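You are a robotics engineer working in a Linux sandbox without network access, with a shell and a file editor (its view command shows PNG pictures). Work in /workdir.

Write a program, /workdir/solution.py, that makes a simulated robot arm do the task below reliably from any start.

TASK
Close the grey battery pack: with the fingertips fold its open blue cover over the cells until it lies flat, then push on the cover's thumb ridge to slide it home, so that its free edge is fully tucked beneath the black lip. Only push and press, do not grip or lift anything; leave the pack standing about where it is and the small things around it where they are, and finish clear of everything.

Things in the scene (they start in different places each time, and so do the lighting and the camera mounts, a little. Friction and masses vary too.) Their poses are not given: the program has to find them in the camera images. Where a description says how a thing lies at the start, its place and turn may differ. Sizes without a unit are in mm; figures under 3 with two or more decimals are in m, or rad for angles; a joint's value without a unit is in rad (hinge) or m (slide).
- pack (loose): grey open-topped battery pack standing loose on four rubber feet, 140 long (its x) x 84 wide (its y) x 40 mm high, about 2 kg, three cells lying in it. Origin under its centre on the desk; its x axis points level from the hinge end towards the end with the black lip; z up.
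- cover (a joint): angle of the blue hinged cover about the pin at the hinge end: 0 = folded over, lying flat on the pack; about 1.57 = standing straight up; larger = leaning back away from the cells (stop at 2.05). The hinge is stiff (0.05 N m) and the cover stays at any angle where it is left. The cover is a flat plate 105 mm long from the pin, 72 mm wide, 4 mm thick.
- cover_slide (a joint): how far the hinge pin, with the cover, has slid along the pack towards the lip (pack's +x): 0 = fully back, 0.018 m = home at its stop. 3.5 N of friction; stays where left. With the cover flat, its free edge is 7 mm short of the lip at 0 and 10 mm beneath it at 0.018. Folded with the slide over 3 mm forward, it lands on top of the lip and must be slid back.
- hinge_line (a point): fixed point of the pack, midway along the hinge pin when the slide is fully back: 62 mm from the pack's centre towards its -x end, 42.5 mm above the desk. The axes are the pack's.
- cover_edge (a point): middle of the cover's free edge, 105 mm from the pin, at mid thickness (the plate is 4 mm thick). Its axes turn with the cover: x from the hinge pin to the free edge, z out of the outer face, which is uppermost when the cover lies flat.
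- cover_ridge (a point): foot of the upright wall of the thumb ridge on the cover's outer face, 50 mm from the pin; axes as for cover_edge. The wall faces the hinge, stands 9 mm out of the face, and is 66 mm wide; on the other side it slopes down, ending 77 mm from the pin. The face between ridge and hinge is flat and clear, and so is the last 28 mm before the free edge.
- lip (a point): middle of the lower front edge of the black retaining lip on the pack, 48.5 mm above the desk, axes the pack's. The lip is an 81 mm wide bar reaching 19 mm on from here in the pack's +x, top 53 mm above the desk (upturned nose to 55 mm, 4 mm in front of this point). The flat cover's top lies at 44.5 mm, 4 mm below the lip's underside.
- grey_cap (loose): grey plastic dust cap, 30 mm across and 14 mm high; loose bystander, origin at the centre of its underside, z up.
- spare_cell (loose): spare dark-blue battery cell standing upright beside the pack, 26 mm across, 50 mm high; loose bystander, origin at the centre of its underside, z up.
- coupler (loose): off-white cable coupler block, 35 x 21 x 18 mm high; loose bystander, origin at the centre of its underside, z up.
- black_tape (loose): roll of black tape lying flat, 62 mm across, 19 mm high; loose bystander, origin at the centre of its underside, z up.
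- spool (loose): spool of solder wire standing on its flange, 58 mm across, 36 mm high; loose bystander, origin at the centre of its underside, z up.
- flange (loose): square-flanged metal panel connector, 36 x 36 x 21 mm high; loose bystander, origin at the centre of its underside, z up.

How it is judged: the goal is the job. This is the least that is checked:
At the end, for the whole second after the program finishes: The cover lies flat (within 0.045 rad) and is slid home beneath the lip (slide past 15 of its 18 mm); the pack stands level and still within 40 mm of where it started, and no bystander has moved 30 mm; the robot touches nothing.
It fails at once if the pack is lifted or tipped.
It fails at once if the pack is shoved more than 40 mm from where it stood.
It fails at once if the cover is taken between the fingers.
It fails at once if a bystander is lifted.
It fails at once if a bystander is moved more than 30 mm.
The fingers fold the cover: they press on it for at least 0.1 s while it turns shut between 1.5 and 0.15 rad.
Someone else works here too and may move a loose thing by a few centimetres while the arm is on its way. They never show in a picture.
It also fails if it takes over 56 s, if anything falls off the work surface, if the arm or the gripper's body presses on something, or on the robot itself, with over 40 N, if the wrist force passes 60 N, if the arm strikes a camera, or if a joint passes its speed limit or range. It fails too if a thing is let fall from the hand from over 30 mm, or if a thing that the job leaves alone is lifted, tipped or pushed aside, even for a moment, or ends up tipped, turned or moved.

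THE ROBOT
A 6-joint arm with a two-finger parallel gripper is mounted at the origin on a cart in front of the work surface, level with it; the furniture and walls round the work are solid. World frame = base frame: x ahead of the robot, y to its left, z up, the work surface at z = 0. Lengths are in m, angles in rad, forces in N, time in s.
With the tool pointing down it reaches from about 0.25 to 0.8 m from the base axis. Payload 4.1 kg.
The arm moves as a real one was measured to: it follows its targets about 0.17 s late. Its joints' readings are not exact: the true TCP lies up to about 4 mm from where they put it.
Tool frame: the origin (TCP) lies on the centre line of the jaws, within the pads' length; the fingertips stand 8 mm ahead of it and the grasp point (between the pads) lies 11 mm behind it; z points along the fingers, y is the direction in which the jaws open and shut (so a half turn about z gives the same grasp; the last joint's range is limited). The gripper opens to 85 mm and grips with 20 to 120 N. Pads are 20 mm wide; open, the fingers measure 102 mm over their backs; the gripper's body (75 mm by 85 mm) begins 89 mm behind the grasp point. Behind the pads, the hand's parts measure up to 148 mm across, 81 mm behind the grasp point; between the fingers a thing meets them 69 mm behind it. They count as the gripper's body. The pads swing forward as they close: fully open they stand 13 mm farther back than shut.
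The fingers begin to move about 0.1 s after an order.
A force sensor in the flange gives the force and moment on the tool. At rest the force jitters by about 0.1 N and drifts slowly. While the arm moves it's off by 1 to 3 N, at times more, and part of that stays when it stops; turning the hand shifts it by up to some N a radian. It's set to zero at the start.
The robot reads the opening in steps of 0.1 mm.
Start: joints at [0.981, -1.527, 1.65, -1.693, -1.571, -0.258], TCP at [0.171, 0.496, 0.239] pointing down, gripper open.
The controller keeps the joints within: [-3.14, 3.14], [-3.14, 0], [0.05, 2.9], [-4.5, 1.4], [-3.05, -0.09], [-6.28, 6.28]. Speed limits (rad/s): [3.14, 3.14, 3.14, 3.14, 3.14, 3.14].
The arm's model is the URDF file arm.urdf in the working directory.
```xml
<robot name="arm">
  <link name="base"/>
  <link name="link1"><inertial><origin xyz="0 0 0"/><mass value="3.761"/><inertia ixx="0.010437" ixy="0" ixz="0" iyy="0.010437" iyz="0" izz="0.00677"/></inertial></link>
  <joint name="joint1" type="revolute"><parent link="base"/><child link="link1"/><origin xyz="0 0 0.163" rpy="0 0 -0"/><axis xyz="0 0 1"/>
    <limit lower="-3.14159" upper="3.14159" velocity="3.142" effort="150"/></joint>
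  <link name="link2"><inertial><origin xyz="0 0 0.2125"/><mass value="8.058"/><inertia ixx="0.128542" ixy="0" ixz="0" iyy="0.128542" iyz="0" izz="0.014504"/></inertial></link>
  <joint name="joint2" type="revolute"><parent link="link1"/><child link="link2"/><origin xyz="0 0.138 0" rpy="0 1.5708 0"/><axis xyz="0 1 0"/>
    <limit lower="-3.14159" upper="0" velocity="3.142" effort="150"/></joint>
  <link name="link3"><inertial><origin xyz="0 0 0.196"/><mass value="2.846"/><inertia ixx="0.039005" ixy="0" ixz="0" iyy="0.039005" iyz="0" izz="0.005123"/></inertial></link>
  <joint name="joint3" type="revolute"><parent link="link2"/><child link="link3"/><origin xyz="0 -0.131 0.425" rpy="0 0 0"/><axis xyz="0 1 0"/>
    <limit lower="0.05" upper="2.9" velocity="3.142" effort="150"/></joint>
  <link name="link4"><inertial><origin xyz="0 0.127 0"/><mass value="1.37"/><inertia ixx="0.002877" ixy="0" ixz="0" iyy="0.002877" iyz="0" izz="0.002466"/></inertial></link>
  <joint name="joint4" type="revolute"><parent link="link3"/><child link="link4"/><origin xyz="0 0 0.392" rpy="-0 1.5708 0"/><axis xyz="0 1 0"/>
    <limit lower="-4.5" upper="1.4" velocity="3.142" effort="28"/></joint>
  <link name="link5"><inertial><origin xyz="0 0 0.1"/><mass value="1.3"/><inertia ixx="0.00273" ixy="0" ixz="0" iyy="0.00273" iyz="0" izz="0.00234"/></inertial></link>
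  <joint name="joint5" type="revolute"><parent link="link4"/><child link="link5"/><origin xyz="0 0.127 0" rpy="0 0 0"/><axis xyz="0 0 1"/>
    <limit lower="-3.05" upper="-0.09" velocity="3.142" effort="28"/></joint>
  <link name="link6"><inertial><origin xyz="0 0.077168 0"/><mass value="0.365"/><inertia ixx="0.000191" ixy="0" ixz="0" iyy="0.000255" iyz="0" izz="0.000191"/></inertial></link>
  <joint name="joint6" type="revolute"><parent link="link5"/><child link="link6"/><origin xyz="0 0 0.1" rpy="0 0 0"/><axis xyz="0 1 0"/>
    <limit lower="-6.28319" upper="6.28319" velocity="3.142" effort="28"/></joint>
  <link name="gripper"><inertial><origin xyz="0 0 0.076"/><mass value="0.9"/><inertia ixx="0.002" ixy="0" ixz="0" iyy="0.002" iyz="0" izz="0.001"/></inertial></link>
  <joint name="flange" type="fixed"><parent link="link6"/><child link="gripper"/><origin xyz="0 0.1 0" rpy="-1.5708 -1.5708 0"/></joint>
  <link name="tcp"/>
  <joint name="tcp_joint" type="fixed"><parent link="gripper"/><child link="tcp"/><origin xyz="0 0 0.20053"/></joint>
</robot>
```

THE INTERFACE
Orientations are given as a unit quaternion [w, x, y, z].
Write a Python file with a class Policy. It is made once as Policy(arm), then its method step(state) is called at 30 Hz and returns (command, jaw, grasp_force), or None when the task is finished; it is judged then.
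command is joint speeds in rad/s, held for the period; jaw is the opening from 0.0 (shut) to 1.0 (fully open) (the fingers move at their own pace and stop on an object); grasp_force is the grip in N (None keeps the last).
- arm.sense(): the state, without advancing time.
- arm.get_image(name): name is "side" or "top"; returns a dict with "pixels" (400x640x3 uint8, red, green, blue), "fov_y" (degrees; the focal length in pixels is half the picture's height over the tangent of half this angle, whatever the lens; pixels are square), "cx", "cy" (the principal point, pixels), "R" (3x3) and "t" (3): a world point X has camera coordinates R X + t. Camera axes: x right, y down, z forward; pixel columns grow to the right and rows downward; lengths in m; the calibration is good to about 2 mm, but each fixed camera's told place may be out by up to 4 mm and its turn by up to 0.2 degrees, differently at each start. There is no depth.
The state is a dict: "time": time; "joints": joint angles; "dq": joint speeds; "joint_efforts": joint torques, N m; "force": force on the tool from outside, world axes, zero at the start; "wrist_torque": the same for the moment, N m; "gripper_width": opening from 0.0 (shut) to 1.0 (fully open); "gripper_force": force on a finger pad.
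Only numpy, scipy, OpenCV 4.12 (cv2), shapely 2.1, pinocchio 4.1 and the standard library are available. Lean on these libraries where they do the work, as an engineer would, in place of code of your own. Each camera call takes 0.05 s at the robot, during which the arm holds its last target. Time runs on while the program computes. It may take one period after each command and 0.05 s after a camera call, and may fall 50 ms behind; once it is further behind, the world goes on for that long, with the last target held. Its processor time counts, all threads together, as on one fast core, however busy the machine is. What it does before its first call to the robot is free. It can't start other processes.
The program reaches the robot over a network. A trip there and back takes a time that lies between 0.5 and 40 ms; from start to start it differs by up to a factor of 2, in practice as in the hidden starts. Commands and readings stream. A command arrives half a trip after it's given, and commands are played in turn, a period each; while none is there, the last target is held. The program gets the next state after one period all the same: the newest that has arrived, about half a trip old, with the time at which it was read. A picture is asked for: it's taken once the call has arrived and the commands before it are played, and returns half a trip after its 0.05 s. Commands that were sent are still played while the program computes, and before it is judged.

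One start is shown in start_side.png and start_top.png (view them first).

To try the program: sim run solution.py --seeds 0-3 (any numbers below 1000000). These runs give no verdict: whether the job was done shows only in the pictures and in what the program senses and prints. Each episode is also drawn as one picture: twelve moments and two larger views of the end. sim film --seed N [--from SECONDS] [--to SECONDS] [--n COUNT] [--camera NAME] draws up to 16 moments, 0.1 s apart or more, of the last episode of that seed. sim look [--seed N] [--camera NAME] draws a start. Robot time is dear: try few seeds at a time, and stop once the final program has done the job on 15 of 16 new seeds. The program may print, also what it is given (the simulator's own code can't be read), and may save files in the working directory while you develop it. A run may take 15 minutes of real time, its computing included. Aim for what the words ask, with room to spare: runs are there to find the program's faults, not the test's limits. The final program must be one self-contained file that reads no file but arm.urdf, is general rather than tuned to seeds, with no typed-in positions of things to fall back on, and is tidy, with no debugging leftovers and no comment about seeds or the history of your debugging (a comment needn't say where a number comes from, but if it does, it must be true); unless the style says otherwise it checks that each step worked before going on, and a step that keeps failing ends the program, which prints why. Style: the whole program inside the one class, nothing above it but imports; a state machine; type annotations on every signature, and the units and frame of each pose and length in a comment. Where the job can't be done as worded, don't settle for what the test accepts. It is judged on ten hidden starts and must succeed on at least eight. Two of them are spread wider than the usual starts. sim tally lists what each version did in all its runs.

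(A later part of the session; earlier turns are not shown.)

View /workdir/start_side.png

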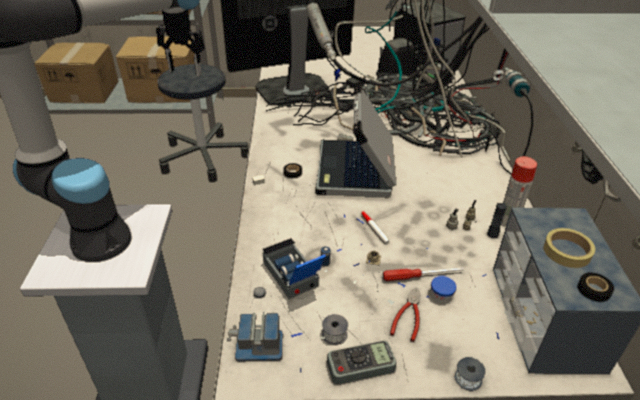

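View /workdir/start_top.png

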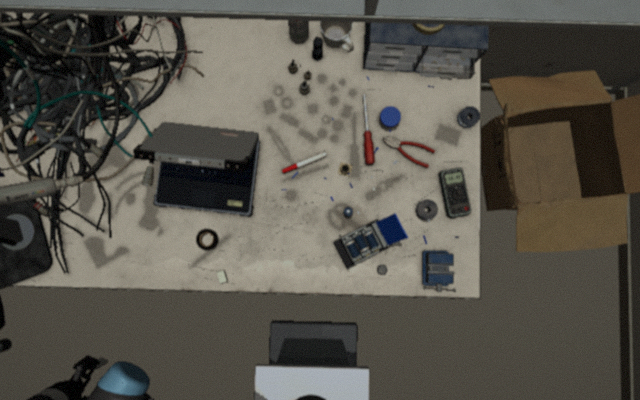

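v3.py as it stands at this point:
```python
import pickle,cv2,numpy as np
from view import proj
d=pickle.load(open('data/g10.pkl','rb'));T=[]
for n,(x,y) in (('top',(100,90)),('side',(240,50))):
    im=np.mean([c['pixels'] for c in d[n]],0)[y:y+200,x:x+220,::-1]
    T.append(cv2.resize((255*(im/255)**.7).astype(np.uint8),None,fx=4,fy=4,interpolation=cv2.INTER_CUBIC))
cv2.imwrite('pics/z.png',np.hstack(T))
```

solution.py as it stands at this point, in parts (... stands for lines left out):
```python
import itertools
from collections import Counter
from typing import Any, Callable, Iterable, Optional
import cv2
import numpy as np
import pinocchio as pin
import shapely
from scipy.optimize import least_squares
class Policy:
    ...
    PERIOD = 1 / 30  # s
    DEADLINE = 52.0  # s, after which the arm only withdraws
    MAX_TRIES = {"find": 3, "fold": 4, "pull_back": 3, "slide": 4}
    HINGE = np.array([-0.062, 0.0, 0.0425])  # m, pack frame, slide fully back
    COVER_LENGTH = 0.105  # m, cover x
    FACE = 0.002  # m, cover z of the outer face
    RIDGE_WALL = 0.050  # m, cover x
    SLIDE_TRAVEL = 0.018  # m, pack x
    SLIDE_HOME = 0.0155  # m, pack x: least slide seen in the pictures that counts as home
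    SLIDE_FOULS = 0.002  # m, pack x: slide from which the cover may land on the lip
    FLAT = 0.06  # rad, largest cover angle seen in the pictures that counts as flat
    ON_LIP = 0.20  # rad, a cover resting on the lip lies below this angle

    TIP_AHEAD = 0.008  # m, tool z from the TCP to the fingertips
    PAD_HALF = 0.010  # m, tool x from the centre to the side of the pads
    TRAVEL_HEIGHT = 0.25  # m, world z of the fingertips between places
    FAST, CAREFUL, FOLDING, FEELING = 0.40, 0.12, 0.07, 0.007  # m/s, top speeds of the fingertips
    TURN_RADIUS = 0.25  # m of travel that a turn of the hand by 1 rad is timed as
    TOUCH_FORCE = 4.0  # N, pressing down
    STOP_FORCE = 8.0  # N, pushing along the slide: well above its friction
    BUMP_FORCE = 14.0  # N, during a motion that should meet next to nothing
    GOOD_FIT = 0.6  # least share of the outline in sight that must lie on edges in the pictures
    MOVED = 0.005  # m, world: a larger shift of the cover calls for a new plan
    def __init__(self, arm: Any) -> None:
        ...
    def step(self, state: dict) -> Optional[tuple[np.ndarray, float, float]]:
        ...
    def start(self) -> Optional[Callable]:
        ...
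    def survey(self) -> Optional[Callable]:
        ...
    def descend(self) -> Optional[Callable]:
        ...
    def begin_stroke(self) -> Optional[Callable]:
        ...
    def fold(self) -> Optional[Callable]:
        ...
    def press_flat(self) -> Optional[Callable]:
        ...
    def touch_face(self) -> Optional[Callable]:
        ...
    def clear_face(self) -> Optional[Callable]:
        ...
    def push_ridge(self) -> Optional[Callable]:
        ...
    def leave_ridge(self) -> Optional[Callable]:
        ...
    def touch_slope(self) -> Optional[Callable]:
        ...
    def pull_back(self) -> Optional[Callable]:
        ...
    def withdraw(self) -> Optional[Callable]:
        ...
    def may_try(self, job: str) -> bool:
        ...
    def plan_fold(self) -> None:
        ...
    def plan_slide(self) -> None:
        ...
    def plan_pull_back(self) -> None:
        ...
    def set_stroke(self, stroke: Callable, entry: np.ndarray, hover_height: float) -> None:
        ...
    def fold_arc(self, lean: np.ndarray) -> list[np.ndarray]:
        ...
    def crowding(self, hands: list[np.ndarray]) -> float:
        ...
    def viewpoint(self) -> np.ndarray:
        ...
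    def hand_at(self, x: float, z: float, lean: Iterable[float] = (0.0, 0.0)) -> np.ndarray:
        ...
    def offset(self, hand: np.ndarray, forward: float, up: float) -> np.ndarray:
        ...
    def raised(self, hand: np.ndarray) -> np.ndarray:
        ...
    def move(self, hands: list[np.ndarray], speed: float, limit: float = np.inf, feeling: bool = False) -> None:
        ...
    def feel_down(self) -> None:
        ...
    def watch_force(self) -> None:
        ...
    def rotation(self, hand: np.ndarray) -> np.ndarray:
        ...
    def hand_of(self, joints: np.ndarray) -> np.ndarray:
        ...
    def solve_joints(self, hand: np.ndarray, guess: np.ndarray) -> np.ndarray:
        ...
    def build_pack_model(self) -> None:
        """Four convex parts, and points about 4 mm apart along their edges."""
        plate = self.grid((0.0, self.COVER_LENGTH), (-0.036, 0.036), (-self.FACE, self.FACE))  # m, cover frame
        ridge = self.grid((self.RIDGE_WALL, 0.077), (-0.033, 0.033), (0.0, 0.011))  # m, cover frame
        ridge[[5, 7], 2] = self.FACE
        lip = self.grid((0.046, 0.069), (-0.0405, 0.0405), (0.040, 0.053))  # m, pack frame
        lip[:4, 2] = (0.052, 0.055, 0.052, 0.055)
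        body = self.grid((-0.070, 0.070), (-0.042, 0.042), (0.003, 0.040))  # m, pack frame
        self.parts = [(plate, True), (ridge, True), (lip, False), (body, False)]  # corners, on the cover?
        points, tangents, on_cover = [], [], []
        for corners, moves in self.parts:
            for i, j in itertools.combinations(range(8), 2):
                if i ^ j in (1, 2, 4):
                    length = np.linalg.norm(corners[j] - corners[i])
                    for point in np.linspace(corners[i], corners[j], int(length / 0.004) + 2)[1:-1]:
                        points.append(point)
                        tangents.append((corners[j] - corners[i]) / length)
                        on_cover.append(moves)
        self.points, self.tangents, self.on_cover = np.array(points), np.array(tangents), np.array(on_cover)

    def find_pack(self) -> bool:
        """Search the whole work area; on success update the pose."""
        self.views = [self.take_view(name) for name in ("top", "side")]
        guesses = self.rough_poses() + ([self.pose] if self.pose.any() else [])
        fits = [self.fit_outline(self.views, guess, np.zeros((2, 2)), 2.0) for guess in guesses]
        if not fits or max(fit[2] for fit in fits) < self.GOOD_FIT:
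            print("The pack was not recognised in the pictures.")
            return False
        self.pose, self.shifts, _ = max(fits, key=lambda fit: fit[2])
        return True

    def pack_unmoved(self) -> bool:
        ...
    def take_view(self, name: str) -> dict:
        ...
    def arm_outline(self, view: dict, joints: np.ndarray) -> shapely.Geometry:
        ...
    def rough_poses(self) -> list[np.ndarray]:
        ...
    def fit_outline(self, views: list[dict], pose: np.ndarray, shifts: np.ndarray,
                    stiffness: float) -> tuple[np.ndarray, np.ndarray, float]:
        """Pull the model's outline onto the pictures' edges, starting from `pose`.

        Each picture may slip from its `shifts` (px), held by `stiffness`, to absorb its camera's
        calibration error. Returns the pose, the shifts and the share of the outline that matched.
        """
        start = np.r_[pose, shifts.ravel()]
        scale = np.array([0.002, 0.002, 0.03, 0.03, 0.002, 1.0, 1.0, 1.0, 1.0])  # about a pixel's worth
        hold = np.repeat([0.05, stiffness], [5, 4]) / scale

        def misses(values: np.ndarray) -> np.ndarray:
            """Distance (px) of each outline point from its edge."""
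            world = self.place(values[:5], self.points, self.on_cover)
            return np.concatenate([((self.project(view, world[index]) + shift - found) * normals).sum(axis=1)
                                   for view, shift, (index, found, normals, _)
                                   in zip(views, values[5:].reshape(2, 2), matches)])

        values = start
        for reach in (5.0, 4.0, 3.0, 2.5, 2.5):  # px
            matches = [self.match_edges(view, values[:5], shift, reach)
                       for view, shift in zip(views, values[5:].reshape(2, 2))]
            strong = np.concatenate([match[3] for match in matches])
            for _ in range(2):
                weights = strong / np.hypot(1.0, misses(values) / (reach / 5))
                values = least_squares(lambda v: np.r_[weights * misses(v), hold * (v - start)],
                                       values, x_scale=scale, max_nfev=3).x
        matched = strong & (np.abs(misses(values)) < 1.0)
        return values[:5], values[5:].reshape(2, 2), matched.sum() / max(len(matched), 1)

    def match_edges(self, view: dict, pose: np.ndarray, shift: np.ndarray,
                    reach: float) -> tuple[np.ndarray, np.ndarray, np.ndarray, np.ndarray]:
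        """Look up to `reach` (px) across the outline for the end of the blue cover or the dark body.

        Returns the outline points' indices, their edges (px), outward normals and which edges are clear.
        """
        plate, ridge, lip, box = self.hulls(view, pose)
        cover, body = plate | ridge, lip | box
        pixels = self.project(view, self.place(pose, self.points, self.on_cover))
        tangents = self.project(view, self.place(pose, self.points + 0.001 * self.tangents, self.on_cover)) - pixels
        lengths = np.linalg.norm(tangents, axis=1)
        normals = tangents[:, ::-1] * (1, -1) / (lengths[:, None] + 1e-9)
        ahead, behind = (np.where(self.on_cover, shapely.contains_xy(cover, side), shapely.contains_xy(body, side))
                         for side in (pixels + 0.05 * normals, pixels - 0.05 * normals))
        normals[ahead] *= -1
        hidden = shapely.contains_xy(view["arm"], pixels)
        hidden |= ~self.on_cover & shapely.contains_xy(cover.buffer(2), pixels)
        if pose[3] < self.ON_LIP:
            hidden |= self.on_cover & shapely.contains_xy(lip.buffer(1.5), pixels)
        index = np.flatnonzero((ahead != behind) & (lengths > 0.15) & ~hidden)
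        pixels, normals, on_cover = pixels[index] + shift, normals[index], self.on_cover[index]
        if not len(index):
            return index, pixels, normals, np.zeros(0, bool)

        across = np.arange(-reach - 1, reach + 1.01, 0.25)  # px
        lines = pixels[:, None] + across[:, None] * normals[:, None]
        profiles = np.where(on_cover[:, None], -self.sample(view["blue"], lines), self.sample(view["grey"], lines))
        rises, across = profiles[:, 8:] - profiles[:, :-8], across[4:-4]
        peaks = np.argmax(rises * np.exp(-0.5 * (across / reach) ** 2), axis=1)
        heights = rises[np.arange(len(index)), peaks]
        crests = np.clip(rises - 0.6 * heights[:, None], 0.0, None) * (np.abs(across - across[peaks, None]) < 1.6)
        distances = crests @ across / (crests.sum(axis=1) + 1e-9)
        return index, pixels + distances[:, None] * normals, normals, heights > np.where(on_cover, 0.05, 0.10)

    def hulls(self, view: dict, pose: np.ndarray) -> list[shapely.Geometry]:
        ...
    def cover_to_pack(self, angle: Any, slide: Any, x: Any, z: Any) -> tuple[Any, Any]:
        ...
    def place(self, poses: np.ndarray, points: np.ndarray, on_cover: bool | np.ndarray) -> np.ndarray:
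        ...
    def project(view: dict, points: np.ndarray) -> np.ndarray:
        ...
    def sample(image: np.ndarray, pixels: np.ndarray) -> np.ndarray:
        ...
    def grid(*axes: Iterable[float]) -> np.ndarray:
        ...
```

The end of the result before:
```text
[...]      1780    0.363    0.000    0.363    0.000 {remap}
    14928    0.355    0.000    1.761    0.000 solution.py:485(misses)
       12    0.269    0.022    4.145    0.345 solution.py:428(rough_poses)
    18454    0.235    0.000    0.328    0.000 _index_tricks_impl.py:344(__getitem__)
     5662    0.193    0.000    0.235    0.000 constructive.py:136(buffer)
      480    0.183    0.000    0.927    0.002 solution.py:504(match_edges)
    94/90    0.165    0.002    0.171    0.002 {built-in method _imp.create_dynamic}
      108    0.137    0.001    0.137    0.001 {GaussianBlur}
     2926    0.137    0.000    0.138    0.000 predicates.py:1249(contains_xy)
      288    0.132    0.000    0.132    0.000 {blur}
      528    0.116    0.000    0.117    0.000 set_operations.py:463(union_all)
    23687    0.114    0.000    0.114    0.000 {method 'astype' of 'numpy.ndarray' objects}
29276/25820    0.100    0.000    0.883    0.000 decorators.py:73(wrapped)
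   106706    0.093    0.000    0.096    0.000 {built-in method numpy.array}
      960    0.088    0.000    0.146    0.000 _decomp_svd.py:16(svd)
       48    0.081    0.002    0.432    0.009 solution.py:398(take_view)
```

```bash
cd /workdir; mkdir -p logs; cat > logger.txt <<'E'


import pickle, time as _t
_Base = Policy
class _Arm:
    def __init__(s, a, log): s.a=a; s.log=log
    def get_image(s, n):
        r=s.a.get_image(n); s.log['img'].append((s.log['t'],n,r,s.log['q'])); return r
class Policy(_Base):
    def __init__(s, arm):
        s.log={'img':[],'rows':[],'t':0,'q':None,'poses':[]}
        super().__init__(_Arm(arm,s.log)); s.last=None; s.prev='' 
    def fit_outline(s,*a):
        r=super().fit_outline(*a); s.log['poses'].append((s.log['t'],a[3],r)); 
        if a[3]>3: print('   check',(r[0]-s.pose).round(4),round(r[2],2))
        else: print('   fit',r[0].round(4),round(r[2],2))
        return r
    def step(s, st):
        s.log['t']=st['time']; s.log['q']=s.joints.copy()
        before=s.state; n=len(s.path)+s.rest
        r=super().step(st)
        if n==0 and before: s.prev=before.__name__; print(f"  {st['time']:.1f} {s.prev}", s.lean if s.prev=='fold' else '')
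        s.log['rows'].append((st['time'],s.prev,s.hand.copy(),s.hand_of(np.array(st['joints'])),np.array(st['force']),s.pose.copy(),s.stopped))
        if r is None:
            fn=f"logs/r{_t.time_ns()}.pkl"; pickle.dump(s.log,open(fn,'wb')); print(fn)
        return r
E
cat solution.py logger.txt > dev.py; sim run dev.py --seeds 0-1
```

```text
seed 0: ran (38.92 s, 2.58 s of it while the program computed)
  peaks (forces smoothed over 0.04 s; joint_speed as a share of its limit): {'wrist_N': 11.18, 'joint_speed': 0.36}
  printed:
      0.0 start 
       fit [ 5.6310e-01 -8.5500e-02  7.9190e-01  1.9316e+00  1.6000e-03] 0.85
       fit [ 0.5635 -0.0859  0.8056 -0.1809  0.0023] 0.52
    0.0 s: pack at [ 0.563 -0.085] m, yaw 0.79 rad, cover at 1.932 rad, slide 1.6 mm
      0.0 survey 
       check [-0.0001  0.      0.0036  0.0004 -0.    ] 0.84
      3.6 descend 
       check [ 0.0001 -0.0001  0.0089  0.0234  0.    ] 0.83
      5.0 begin_stroke 
      5.3 fold [0. 0.]
      8.6 press_flat 
      10.9 withdraw 
       fit [ 0.5609 -0.0853  0.8053  0.0428  0.006 ] 0.8
       fit [ 0.6816  0.2276  3.0543 -0.0666 -0.0086] 0.35
       fit [ 0.563  -0.0859  0.8134  1.9209  0.008 ] 0.5
    12.6 s: pack at [ 0.561 -0.085] m, yaw 0.81 rad, cover at 0.043 rad, slide 6.0 mm
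      12.6 survey 
       check [ 0.001   0.002  -0.013  -0.0013 -0.0009] 0.69
      14.8 descend 
       check [ 0.0012  0.0021 -0.0124  0.0001 -0.0013] 0.67
      16.0 begin_stroke 
      16.2 touch_face 
      18.4 clear_face 
      19.1 push_ridge 
      23.2 leave_ridge 
      23.9 withdraw 
       fit [ 0.5594 -0.0878  0.814   0.0865  0.026 ] 0.74
       fit [ 0.6817  0.2276  3.0545 -0.0612 -0.0082] 0.34
       fit [ 0.5596 -0.087   0.8118  0.0635  0.0253] 0.76
    25.5 s: pack at [ 0.56  -0.087] m, yaw 0.81 rad, cover at 0.063 rad, slide 25.3 mm
      25.5 survey 
       check [ 0.0007  0.0058  0.0194 -0.1234 -0.0036] 0.72
    The pack is no longer where it was seen.
      27.8 descend 
      28.1 withdraw 
       fit [ 0.5594 -0.0881  0.8152  0.1054  0.0263] 0.77
       fit [ 0.6826  0.2275  3.0555 -0.0613 -0.0064] 0.35
       fit [ 0.5597 -0.0889  0.8189  0.1502  0.0267] 0.78
    29.6 s: pack at [ 0.56  -0.089] m, yaw 0.82 rad, cover at 0.150 rad, slide 26.7 mm
      29.6 survey 
       check [-1.00e-04  9.20e-03  8.80e-03 -2.04e-01 -4.80e-03] 0.74
    The pack is no longer where it was seen.
      31.6 descend 
      31.8 withdraw 
       fit [ 0.5594 -0.0881  0.8155  0.1006  0.0262] 0.76
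       fit [0.6506 0.2209 3.0564 1.127  0.0118] 0.44
       fit [ 0.5598 -0.0889  0.8199  0.1583  0.0268] 0.73
    33.3 s: pack at [ 0.559 -0.088] m, yaw 0.82 rad, cover at 0.101 rad, slide 26.2 mm
      33.3 survey 
       check [ 0.0006  0.0076  0.0138 -0.1578 -0.0045] 0.74
    The pack is no longer where it was seen.
      35.4 descend 
      35.6 withdraw 
       fit [ 0.5594 -0.088   0.8153  0.0996  0.0262] 0.77
       fit [ 0.6813  0.2276  3.0529 -0.0659 -0.0089] 0.35
       fit [ 0.5599 -0.0889  0.819   0.162   0.0267] 0.72
    37.1 s: pack at [ 0.559 -0.088] m, yaw 0.82 rad, cover at 0.100 rad, slide 26.2 mm
      37.1 survey 
    Giving up: step 'pull_back' did not work in 3 tries.
    logs/r1799219861494025692.pkl
seed 1: ran (28.87 s, 0.97 s of it while the program computed)
  peaks (forces smoothed over 0.04 s; joint_speed as a share of its limit): {'wrist_N': 9.9, 'joint_speed': 0.31}
  printed:
      0.0 start 
       fit [ 5.6380e-01  7.9500e-02  3.5258e+00  1.8692e+00 -1.9000e-03] 0.86
       fit [0.5651 0.0825 3.5309 0.3067 0.0291] 0.5
    0.0 s: pack at [0.564 0.079] m, yaw 3.53 rad, cover at 1.869 rad, slide -1.9 mm
      0.0 survey 
       check [ 0.0024 -0.0005  0.0084 -0.0017  0.0026] 0.84
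      3.2 descend 
       check [ 0.0021  0.0004  0.0016 -0.0012  0.0024] 0.8
      4.6 begin_stroke 
      4.8 fold [0.25 0.5 ]
      9.3 press_flat 
      11.3 withdraw 
       fit [5.647e-01 7.900e-02 3.525e+00 3.900e-03 1.000e-03] 0.86
       fit [ 0.6805  0.2266  3.0042 -0.0791 -0.0107] 0.3
       fit [0.5641 0.0787 3.5178 2.0925 0.0074] 0.47
    12.9 s: pack at [0.565 0.079] m, yaw 3.52 rad, cover at 0.004 rad, slide 1.0 mm
      12.9 survey 
       check [-0.0001 -0.0013  0.0006  0.0163 -0.0011] 0.94
      14.9 descend 
       check [-0.0001 -0.0013  0.0016  0.0169 -0.0011] 0.93
      16.1 begin_stroke 
      16.3 touch_face 
      18.5 clear_face 
      19.2 push_ridge 
      24.6 leave_ridge 
      25.3 withdraw 
       fit [0.5643 0.0788 3.5237 0.0073 0.0181] 0.86
       fit [ 0.6806  0.227   3.0026 -0.0753 -0.0123] 0.29
       fit [0.5643 0.0788 3.5238 0.0074 0.0181] 0.86
    27.0 s: pack at [0.564 0.079] m, yaw 3.52 rad, cover at 0.007 rad, slide 18.1 mm
      27.0 survey 
    Done: the cover lies flat and is slid home.
    logs/r1799219833036757235.pkl
seed 0 drawn, picture: /workdir/pics/film_14_0.png
seed 1 drawn, picture: /workdir/pics/film_14_1.png
2 run
```

```bash
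cd /workdir; cat > show.py <<'E'
import pickle,cv2,numpy as np,sys
from solution import Policy
np.set_printoptions(precision=4,suppress=True,linewidth=200)
class A:
    def __init__(s,l): s.l=list(l)
    def get_image(s,n): return s.l.pop(0)[2]
def looks(L):
    for i in range(0,len(L['img']),4):
        P=Policy(A(L['img'][i:i+4]));P.joints=L['img'][i][3]
        yield L['img'][i][0],P,[P.take_view(n) for n in('top','side')]
def draw(P,vs,pose,sh,w=48,k=5):
    col=[]
    for v,s in zip(vs,sh):
        c0=(P.project(v,P.place(pose,np.array([[-.015,0,.05]]),False))[0]).astype(int)-w
        im=cv2.resize((np.clip(v['rgb'][c0[1]:c0[1]+2*w,c0[0]:c0[0]+2*w,::-1],0,1.1)**.7*230).astype(np.uint8),None,fx=k,fy=k,interpolation=cv2.INTER_CUBIC)
        i,uv,n,ok=P.match_edges(v,pose,s,2.5)[:4]
        for u in P.project(v,P.place(pose,P.points[i],P.on_cover[i]))+s: cv2.circle(im,tuple(((u-c0+.5)*k).astype(int)),1,(0,255,0),-1)
        for u in uv[ok]: cv2.circle(im,tuple(((u-c0+.5)*k).astype(int)),1,(0,0,255),-1)
        col.append(im)
    return np.vstack(col)
def plot(L):
    R=L['rows'];im=np.full((400,1800,3),255,np.uint8);t=np.array([r[0] for r in R]);sx=1800/t[-1]
    F=np.array([r[4] for r in R]);y=np.array([r[5][2] for r in R])
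    f=np.c_[F[:,0]*np.cos(y)+F[:,1]*np.sin(y),-F[:,0]*np.sin(y)+F[:,1]*np.cos(y),F[:,2]]
    for v in range(-15,16,5): cv2.line(im,(0,200-v*12),(1800,200-v*12),(210,)*3)
    for j,c in enumerate(((0,0,255),(0,160,0),(255,0,0))): cv2.polylines(im,[np.c_[t*sx,200-f[:,j]*12].astype(np.int32)],False,c)
    for i in range(1,len(R)):
        if R[i][1]!=R[i-1][1]: cv2.line(im,(int(t[i]*sx),0),(int(t[i]*sx),400),(150,)*3);cv2.putText(im,R[i][1],(int(t[i]*sx),15+i%4*12),0,.4,(0,0,0))
    return im
if __name__=='__main__':
    L=pickle.load(open(sys.argv[1],'rb'));T=[]
    for t,P,vs in looks(L):
        r=max([p[2] for p in L['poses'] if p[0]==t],key=lambda r:r[2]);T.append(draw(P,vs,r[0],r[1],40,4))
    cv2.imwrite('pics/z.png',np.hstack(T[:7]))
    cv2.imwrite('pics/f.png',np.vstack([plot(pickle.load(open(f,'rb'))) for f in sys.argv[1:]]))
E
python3 show.py logs/r1799219861494025692.pkl logs/r1799219833036757235.pkl
```

View /workdir/pics/z.png

View /workdir/pics/f.png

View /workdir/pics/film_14_1.png

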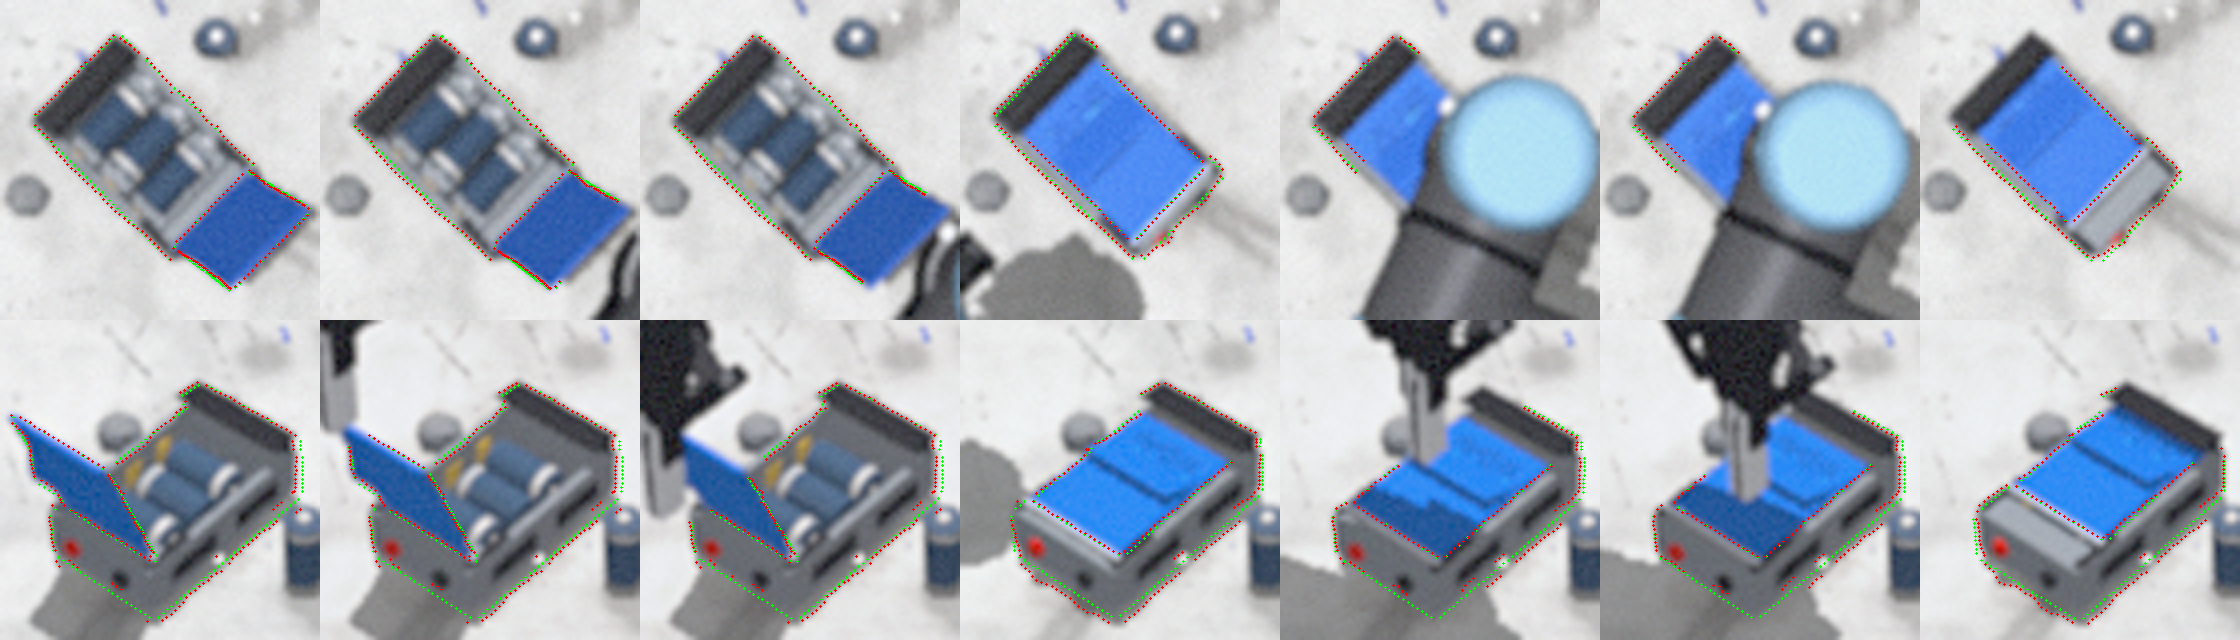

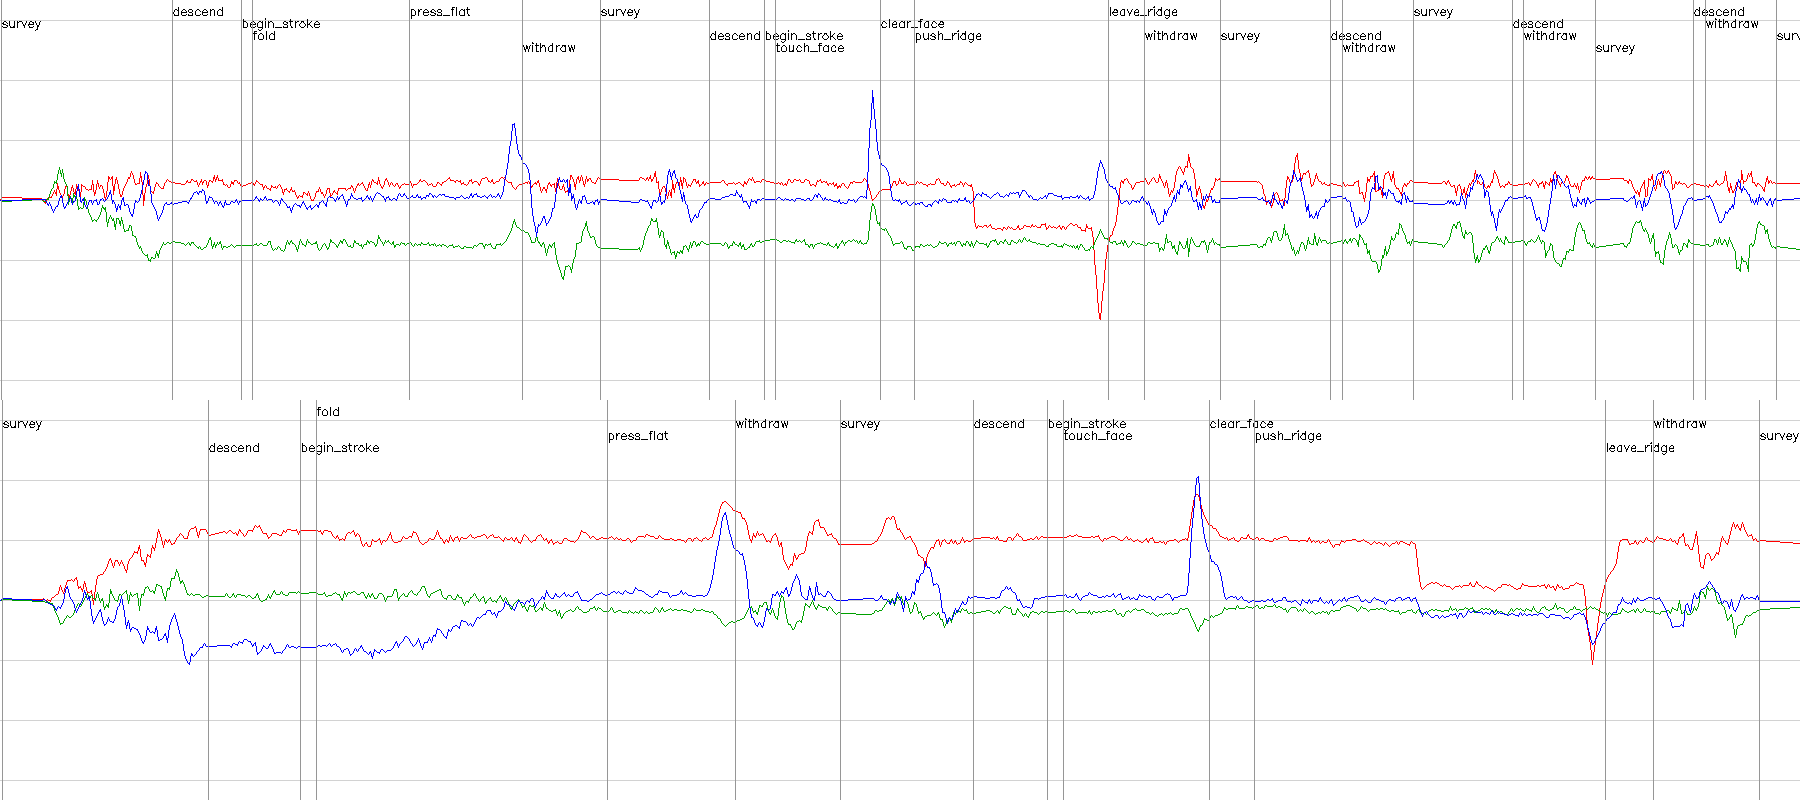

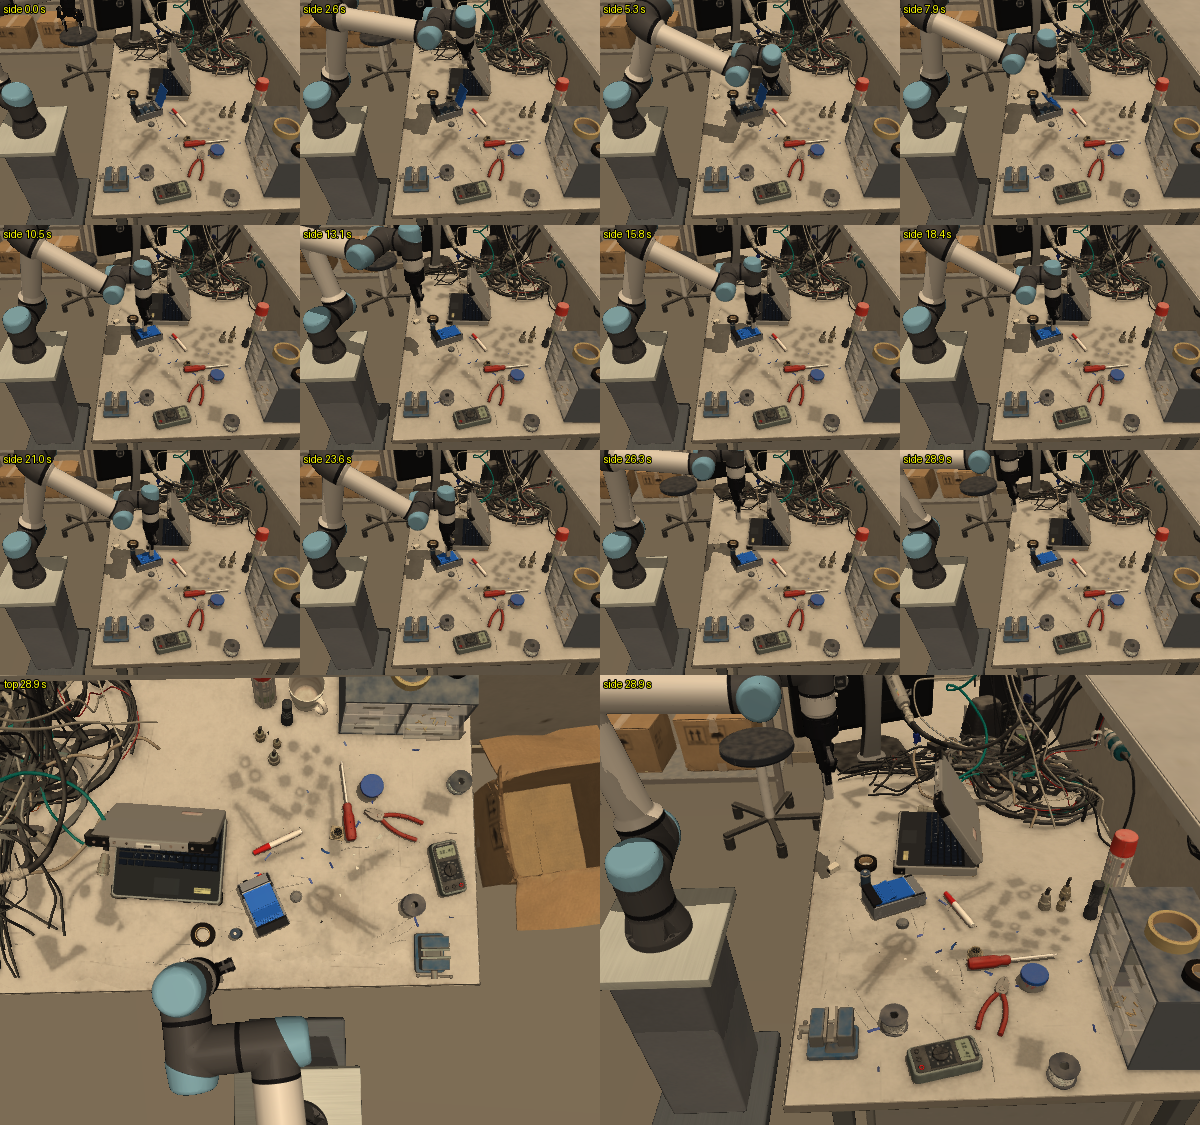

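```bash
cd /workdir; python3 - <<'E'
s=open('solution.py').read()
def rep(a,b):
    global s
    assert s.count(a)==1,a
    s=s.replace(a,b)
rep('''        self.parts = [(plate, True), (ridge, True), (lip, False), (body, False)]  # corners, on the cover?
        points, tangents, on_cover = [], [], []
        for corners, moves in self.parts:
''','''        self.parts = [(plate, True), (ridge, True), (lip, False), (body, False)]  # corners, on the cover?
        points, tangents, owners = [], [], []
        for owner, (corners, _) in enumerate(self.parts):
''')
rep("on_cover.append(moves)","owners.append(owner)")
rep('''        self.points, self.tangents, self.on_cover = np.array(points), np.array(tangents), np.array(on_cover)
''','''        self.points, self.tangents = np.array(points), np.array(tangents)
        self.on_cover, self.on_lip = np.array(owners) < 2, np.array(owners) == 2
''')
rep('''        ahead, behind = (np.where(self.on_cover, shapely.contains_xy(cover, side), shapely.contains_xy(body, side))
                         for side in (pixels + 0.05 * normals, pixels - 0.05 * normals))
''','''        ahead, behind = (np.select([self.on_cover, self.on_lip],
                                   [shapely.contains_xy(cover, side), shapely.contains_xy(lip, side)],
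                                   shapely.contains_xy(body, side))
                         for side in (pixels + 0.05 * normals, pixels - 0.05 * normals))
''')
rep('''        hidden |= ~self.on_cover & shapely.contains_xy(cover.buffer(2), pixels)
        if pose[3] < self.ON_LIP:
            hidden |= self.on_cover & shapely.contains_xy(lip.buffer(1.5), pixels)
''','''        if view["name"] == "side":
            hidden |= self.on_lip & shapely.contains_xy(box, pixels)
        if pose[3] < self.FLAT:
            hidden |= self.on_cover & shapely.contains_xy(lip.buffer(1.0), pixels)
            cover -= lip.buffer(3.0)
        hidden |= ~self.on_cover & shapely.contains_xy(cover.buffer(1.5), pixels)
''')
rep('''        guesses = self.rough_poses() + ([self.pose] if self.pose.any() else [])
''','''        guesses = self.rough_poses()
        if guesses and guesses[0][3] < 0.5:
            guesses = [np.r_[guesses[0][:3], stance] for stance in self.LOW_STANCES] + guesses
''')
rep('''    TIP_AHEAD =''','''    LOW_STANCES = ((0.0, 0.0), (0.0, 0.016), (0.13, 0.006), (0.13, 0.015))  # cover angle (rad), slide (m)

    TIP_AHEAD =''')
rep('''        hold = np.repeat([0.05, stiffness], [5, 4]) / scale
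''','''        hold = np.repeat([0.05, stiffness], [5, 4]) / scale
        angles = (-0.001, 0.001) if pose[3] < self.FLAT else (0.11, 2.1)  # rad: a flat cover is kept flat
        bounds = np.tile([[-np.inf], [np.inf]], 9)
        bounds[:, 3], bounds[:, 4] = angles, (-0.004, self.SLIDE_TRAVEL + 0.006)
''')
rep("values, x_scale=scale, max_nfev=3).x","values, bounds=bounds, x_scale=scale, max_nfev=3, method=\"dogbox\").x")
open('solution.py','w').write(s)
E
cat > ev.py <<'E'
import sys,glob,pickle,time,numpy as np,cv2
from show import *
def sets(files):
    for f in files:
        L=pickle.load(open(f,'rb'))
        if 'rows' in L:
            sv={p[0] for p in L['poses'] if p[1]<3}
            for t,P,vs in looks(L):
                if t in sv: yield f'{f[-10:-4]}@{t:.0f}',P,vs
        else:
            P=Policy(A([(0,0,c) for c in L['top'][:2]+L['side'][:2]]));P.joints=L['st']['joints']
            yield f,P,[P.take_view(n) for n in('top','side')]
if __name__=='__main__':
  T=[];acc={}
  for name,P,vs in sets(sys.argv[1:]):
    it=iter(vs);P.take_view=lambda n:next(it);fits=[];fo=P.fit_outline
    P.fit_outline=lambda *a:(fits.append(fo(*a)),fits[-1])[1]
    t=time.process_time();ok=P.find_pack();t=time.process_time()-t
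    print(name,ok,P.pose,'|',' '.join(f'({f[0][3]:.2f},{f[0][4]*1e3:.1f}):{f[2]:.2f}' for f in fits),round(t,2))
    T.append(draw(P,vs,P.pose,P.shifts,40,4))
    for v,sh in zip(vs,P.shifts):
        i,uv,n,k=P.match_edges(v,P.pose,sh,2.5)[:4]
        r=((uv-sh-P.project(v,P.place(P.pose,P.points[i],P.on_cover[i])))*n).sum(1)
        for j,rr in zip(i[k],r[k]):
            ax=np.argmax(abs(P.tangents[j]));p=np.round(P.points[j]*1e3);p[ax]=999
            if ax==0 and abs(P.tangents[j][2])>.01: p[2]=999
            acc.setdefault((v['name'],int(P.on_cover[j])*(1+(P.pose[3]>1)),int(P.on_lip[j]),*p.astype(int).tolist()),[]).append(rr)
  import os
  if os.environ.get('RES'):
    for k in sorted(acc):
      if len(acc[k])>25: print(k,len(acc[k]),np.percentile(acc[k],(25,50,75)).round(2))
  while len(T)%6:T.append(T[0]*0)
  cv2.imwrite('pics/z.png',np.vstack([np.hstack(T[i:i+6]) for i in range(0,len(T),6)][-3:]))
E
export OMP_NUM_THREADS=1 OPENBLAS_NUM_THREADS=1; RES=1 python3 ev.py data/*.pkl logs/*.pkl
```

```text
data/g0.pkl True [ 0.5633 -0.0851  0.7939  1.9316  0.0012] | (1.93,1.2):0.83 (0.00,-0.5):0.52 0.61
data/g1.pkl True [ 0.5633  0.0792  3.5283  1.8715 -0.0024] | (1.87,-2.4):0.87 (0.30,24.0):0.52 0.66
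data/g10.pkl True [ 0.5222  0.0863  4.2805  1.9436 -0.0036] | (1.94,-3.6):0.95 (1.28,1.9):0.33 0.52
data/g11.pkl True [ 0.4944 -0.0892  1.9056  1.6974  0.0008] | (1.70,0.8):0.83 (-0.00,1.4):0.48 0.44
data/g2.pkl True [ 0.5448 -0.0997  3.0547  1.6743 -0.0005] | (1.67,-0.5):0.83 (0.00,-3.9):0.53 0.42
data/g3.pkl True [ 0.5656 -0.056   1.1174  1.8631  0.0007] | (1.86,0.7):0.72 (1.16,12.9):0.39 0.41
data/g4.pkl True [ 0.4787 -0.0329  4.3319  1.808  -0.0008] | (1.81,-0.8):0.90 (1.72,-0.2):0.26 0.41
data/g5.pkl True [ 0.624  -0.0905  0.522   1.9259  0.0002] | (1.93,0.2):0.85 (-0.00,-4.0):0.26 0.47
data/g6.pkl True [0.4919 0.0373 1.1143 1.9979 0.0006] | (2.00,0.6):0.85 (0.29,-0.4):0.17 0.49
data/g7.pkl True [ 0.5113 -0.0609  3.4066  1.9766 -0.0002] | (1.98,-0.2):0.86 (0.21,18.5):0.36 0.35
data/g8.pkl True [ 0.5151 -0.1238  5.6455  1.8218 -0.0007] | (1.82,-0.7):0.86 (0.30,-0.6):0.18 0.26
data/g9.pkl True [ 0.4948 -0.1644  5.5646  1.8864  0.001 ] | (1.89,1.0):0.84 (0.00,10.0):0.11 0.41
757235@0 True [ 0.5633  0.0792  3.5277  1.87   -0.0025] | (1.87,-2.5):0.87 (0.29,24.0):0.51 0.42
757235@13 True [0.5646 0.079  3.5267 0.001  0.0009] | (0.00,0.9):0.87 (0.00,0.9):0.87 (0.11,1.7):0.81 (0.11,1.7):0.81 (0.00,0.9):0.87 (-0.00,-4.0):0.31 0.64
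757235@27 True [0.5639 0.0787 3.5264 0.001  0.0177] | (0.00,17.7):0.87 (0.00,17.7):0.87 (0.11,3.8):0.74 (0.11,18.0):0.73 (0.00,17.7):0.87 (-0.00,-4.0):0.28 0.65
025692@0 True [ 0.5633 -0.0852  0.7936  1.931   0.0012] | (1.93,1.2):0.82 (0.00,-0.2):0.46 0.42
025692@13 True [ 0.5613 -0.0837  0.8044 -0.001   0.0033] | (-0.00,3.3):0.81 (-0.00,3.3):0.81 (0.11,3.9):0.75 (0.11,3.9):0.75 (0.11,3.9):0.75 (-0.00,-4.0):0.26 0.68
025692@26 True [ 0.5617 -0.0835  0.807   0.001   0.0213] | (0.00,20.8):0.83 (0.00,21.3):0.83 (0.11,4.3):0.71 (0.11,21.6):0.67 (0.00,21.3):0.83 (-0.00,-4.0):0.27 0.59
025692@30 True [ 0.5615 -0.0836  0.8071  0.001   0.0209] | (0.00,20.9):0.82 (0.00,21.4):0.82 (0.11,4.3):0.71 (0.11,21.6):0.65 (0.00,21.4):0.82 (-0.00,-2.4):0.25 0.61
025692@33 True [ 0.5616 -0.0836  0.8068  0.001   0.0214] | (0.00,20.9):0.83 (0.00,21.4):0.83 (0.11,4.3):0.72 (0.11,21.5):0.65 (0.00,21.4):0.83 (1.12,11.5):0.42 0.61
025692@37 True [ 0.5616 -0.0836  0.8069  0.001   0.0214] | (0.00,20.9):0.83 (0.00,21.4):0.83 (0.11,4.4):0.71 (0.11,21.6):0.66 (0.00,21.4):0.83 (-0.00,-4.0):0.26 0.64
('side', np.int64(0), 0, -70, 42, 999) 143 [-0.5  -0.16  0.28]
('side', np.int64(0), 0, -70, 999, 3) 186 [-0.2   1.85  2.14]
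('side', np.int64(0), 0, -70, 999, 40) 48 [-0.11  0.16  0.49]
('side', np.int64(0), 0, 70, -42, 999) 153 [-1.15 -0.46 -0.27]
('side', np.int64(0), 0, 70, 42, 999) 36 [-0.48 -0.41 -0.2 ]
('side', np.int64(0), 0, 70, 999, 3) 189 [0.01 0.27 0.47]
('side', np.int64(0), 0, 999, -42, 3) 420 [-0.25  0.55  1.9 ]
('side', np.int64(0), 0, 999, -42, 40) 167 [-1.09 -0.92 -0.19]
('side', np.int64(0), 0, 999, 42, 3) 315 [-0.04  0.25  0.37]
('side', np.int64(0), 0, 999, 42, 40) 171 [-1.25 -0.8   0.14]
('side', np.int64(0), 1, 69, -40, 999) 51 [-0.77 -0.53 -0.36]
('side', np.int64(0), 1, 69, 999, 53) 240 [-0.28 -0.21 -0.13]
('side', np.int64(0), 1, 999, -40, 999) 29 [-0.49 -0.38  0.47]
('side', np.int64(0), 1, 999, 40, 999) 60 [-0.71 -0.56  0.14]
('side', np.int64(1), 0, 0, 999, -2) 90 [-0.76 -0.57 -0.48]
('side', np.int64(1), 0, 0, 999, 2) 36 [0.02 0.12 0.23]
('side', np.int64(1), 0, 999, -36, -2) 122 [-0.55 -0.39 -0.26]
('side', np.int64(1), 0, 999, -36, 2) 34 [-0.28 -0.14 -0.03]
('side', np.int64(1), 0, 999, 36, -2) 50 [-0.36 -0.31 -0.22]
('side', np.int64(1), 0, 999, 36, 2) 98 [-0.16 -0.06  0.07]
('side', np.int64(2), 0, 0, 999, -2) 143 [-0.16 -0.08  0.02]
('side', np.int64(2), 0, 0, 999, 2) 101 [-0.38 -0.27 -0.13]
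('side', np.int64(2), 0, 50, 999, 11) 45 [-1.09 -0.98 -0.69]
('side', np.int64(2), 0, 105, 999, -2) 108 [0.01 0.09 0.18]
('side', np.int64(2), 0, 105, 999, 2) 139 [-0.01  0.11  0.39]
('side', np.int64(2), 0, 999, -36, -2) 285 [-0.44 -0.14  0.16]
('side', np.int64(2), 0, 999, -36, 2) 69 [-0.38 -0.29 -0.1 ]
('side', np.int64(2), 0, 999, 33, 999) 50 [-0.8   0.05  0.22]
('side', np.int64(2), 0, 999, 36, -2) 78 [-0.69 -0.32 -0.14]
('side', np.int64(2), 0, 999, 36, 2) 194 [-0.73 -0.5  -0.22]
('top', np.int64(0), 0, -70, 999, 40) 147 [0.71 1.11 1.64]
('top', np.int64(0), 0, 70, 999, 3) 126 [-0.29 -0.17 -0.01]
('top', np.int64(0), 0, 70, 999, 40) 231 [-0.09 -0.01  0.05]
('top', np.int64(0), 0, 999, -42, 3) 68 [-0.02  0.23  0.5 ]
('top', np.int64(0), 0, 999, -42, 40) 635 [0.06 0.53 1.33]
('top', np.int64(0), 0, 999, 42, 3) 523 [-0.23  0.12  0.58]
('top', np.int64(0), 0, 999, 42, 40) 346 [-0.76  0.    0.42]
('top', np.int64(0), 1, 46, 999, 52) 404 [-0.19 -0.01  0.27]
('top', np.int64(0), 1, 46, 999, 55) 307 [-0.21 -0.05  0.16]
('top', np.int64(0), 1, 69, 999, 40) 140 [0.28 0.38 0.56]
('top', np.int64(0), 1, 69, 999, 53) 300 [0.09 0.19 0.3 ]
('top', np.int64(0), 1, 999, -40, 999) 115 [-0.07  0.33  1.04]
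('top', np.int64(0), 1, 999, 40, 999) 142 [0.17 0.61 0.9 ]
('top', np.int64(1), 0, 0, 999, 2) 126 [0.   0.2  0.33]
('top', np.int64(1), 0, 999, -36, 2) 158 [0.02 0.13 0.23]
('top', np.int64(1), 0, 999, 36, -2) 158 [-0.    0.04  0.11]
('top', np.int64(1), 0, 999, 36, 2) 48 [-0.02  0.07  0.16]
('top', np.int64(2), 0, 0, 999, -2) 252 [-0.19 -0.05  0.04]
('top', np.int64(2), 0, 105, 999, 2) 252 [-0.07  0.04  0.13]
('top', np.int64(2), 0, 999, -36, -2) 156 [-0.52 -0.42 -0.24]
('top', np.int64(2), 0, 999, -36, 2) 28 [-0.46 -0.43 -0.37]
('top', np.int64(2), 0, 999, 36, -2) 124 [-0.25 -0.16 -0.05]
('top', np.int64(2), 0, 999, 36, 2) 100 [-0.53 -0.21 -0.11]
```

```bash
cd /workdir; python3 - <<'E'
s=open('solution.py').read()
def rep(a,b):
    global s
    assert s.count(a)==1,a
    s=s.replace(a,b)
rep('''np.array(owners) == 2
''','''np.array(owners) == 2
        self.trust = np.where(self.on_cover | self.on_lip, 1.0, 0.3)  # shadows blur the grey body's outline
''')
rep('''            for _ in range(2):
                weights = strong / np.hypot''','''            trust = np.concatenate([self.trust[match[0]] for match in matches])
            for _ in range(2):
                weights = strong * trust / np.hypot''')
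rep("matched.sum() / max(len(matched), 1)","trust[matched].sum() / max(trust.sum(), 1.0)")
rep("(70, 70)" if 0 else "body = self.grid((-0.070, 0.070)","body = self.grid((-0.070, 0.070)")
open('solution.py','w').write(s)
E
export OMP_NUM_THREADS=1 OPENBLAS_NUM_THREADS=1; python3 ev.py data/*.pkl logs/*.pkl
cat > induce.txt <<'E'


_Log = Policy
class Policy(_Log):
    """Test only: shoves the slide forward with the cover open, so that it lands on the lip."""
    done=False
    def survey(s):
        if s.done: return super().survey()
        s.find_pack(); s.done=True
        return s.pre
    def pre(s):
        s.plan_fold(); arc=[h for h in s.fold_arc(np.zeros(2))]
        arc=arc[:1+int(24*(s.pose[3]-0.9)/(s.pose[3]-0.17))]
        s.move([s.raised(s.hand),s.raised(arc[0]),arc[0]],0.35); s.arc=arc
        return s.pre2
    def pre2(s):
        s.move(s.arc[1:],0.1); return s.pre3
    def pre3(s):
        h=s.hand_at(-0.085,0.047)
        s.move([s.offset(s.hand,-0.02,0.03),s.offset(h,0,0.1),h],0.2); return s.pre4
    def pre4(s):
        s.move([s.offset(s.hand,0.010+s.amount,0)],0.02,12.0,feeling=True); return s.pre5
    def pre5(s):
        s.move([s.offset(s.hand,-0.01,0)],0.1); s.t0=s.sensed['time']; s.DEADLINE=60; return s.withdraw
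    amount=0.012
E
cat solution.py logger.txt > dev.py;  cat dev.py induce.txt > dev_lip.py
```

```text
data/g0.pkl True [ 0.5627 -0.0843  0.7939  1.9332  0.0013] | (1.93,1.3):0.85 (0.00,-0.1):0.48 0.64
data/g1.pkl True [ 0.563   0.0798  3.5309  1.8768 -0.0025] | (1.88,-2.5):0.88 (0.23,23.8):0.39 0.67
data/g10.pkl True [ 0.5214  0.0874  4.2692  1.9469 -0.0032] | (1.95,-3.2):0.94 (1.29,2.7):0.28 0.68
data/g11.pkl True [ 0.4944 -0.0889  1.9177  1.6975  0.0005] | (1.70,0.5):0.88 (-0.00,-2.3):0.46 0.7
data/g2.pkl True [ 0.5444 -0.1002  3.0488  1.6732 -0.0009] | (1.67,-0.9):0.90 (0.00,-4.0):0.54 0.69
data/g3.pkl True [ 0.5645 -0.0553  1.1167  1.8634  0.0008] | (1.86,0.8):0.83 (1.16,12.9):0.29 0.63
data/g4.pkl True [ 0.4786 -0.0326  4.3264  1.809  -0.0005] | (1.81,-0.5):0.95 (1.72,-0.7):0.32 0.65
data/g5.pkl True [ 0.6244 -0.0917  0.517   1.9262  0.0003] | (1.93,0.3):0.89 (-0.00,-4.0):0.30 0.66
data/g6.pkl True [0.4925 0.0362 1.1072 1.996  0.0012] | (2.00,1.2):0.93 (0.30,0.4):0.21 0.66
data/g7.pkl True [ 0.5111 -0.0604  3.4035  1.9772 -0.0003] | (1.98,-0.3):0.89 (0.15,16.4):0.41 0.6
data/g8.pkl True [ 0.5141 -0.125   5.6515  1.8211 -0.0004] | (1.82,-0.4):0.90 (0.30,1.9):0.21 0.46
data/g9.pkl True [ 0.4963 -0.1642  5.5871  1.8848  0.0001] | (1.88,0.1):0.88 (0.00,9.6):0.14 0.71
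757235@0 True [ 0.5629  0.0798  3.5307  1.876  -0.0026] | (1.88,-2.6):0.88 (0.23,24.0):0.40 0.66
757235@13 True [ 0.5646  0.0794  3.528  -0.001   0.001 ] | (-0.00,1.0):0.91 (-0.00,1.0):0.91 (0.11,0.1):0.79 (0.11,0.1):0.79 (-0.00,1.0):0.91 (-0.00,-4.0):0.20 0.98
757235@27 True [ 0.5635  0.079   3.5289 -0.001   0.0175] | (-0.00,17.5):0.92 (-0.00,17.5):0.92 (0.11,3.6):0.64 (0.11,16.9):0.69 (-0.00,17.5):0.92 (-0.00,-4.0):0.19 1.05
025692@0 True [ 0.5627 -0.0844  0.7941  1.9329  0.0014] | (1.93,1.4):0.85 (0.00,-0.2):0.48 0.64
025692@13 True [ 0.5614 -0.0833  0.8004 -0.001   0.0031] | (-0.00,3.1):0.89 (-0.00,3.1):0.89 (0.11,3.6):0.80 (0.11,3.6):0.80 (0.11,3.6):0.79 (-0.00,-4.0):0.19 1.07
025692@26 True [ 0.5616 -0.0833  0.8036  0.001   0.0206] | (0.00,20.6):0.93 (0.00,21.0):0.93 (0.11,3.5):0.70 (0.11,20.4):0.65 (0.00,21.0):0.93 (-0.00,-4.0):0.21 0.92
025692@30 True [ 0.5619 -0.0831  0.8036  0.001   0.021 ] | (0.00,20.7):0.92 (0.00,21.0):0.92 (0.11,3.3):0.71 (0.11,20.3):0.65 (0.00,21.0):0.92 (-0.00,-4.0):0.20 0.91
025692@33 True [ 0.5619 -0.0831  0.8036  0.001   0.021 ] | (0.00,20.6):0.92 (0.00,21.0):0.93 (0.11,3.4):0.71 (0.11,20.3):0.66 (0.00,21.0):0.93 (1.13,10.2):0.30 0.98
025692@37 True [ 0.5619 -0.0831  0.8029  0.001   0.021 ] | (0.00,20.6):0.92 (0.00,21.0):0.93 (0.11,3.5):0.71 (0.11,20.3):0.65 (0.00,21.0):0.93 (-0.00,-4.0):0.21 0.97
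```

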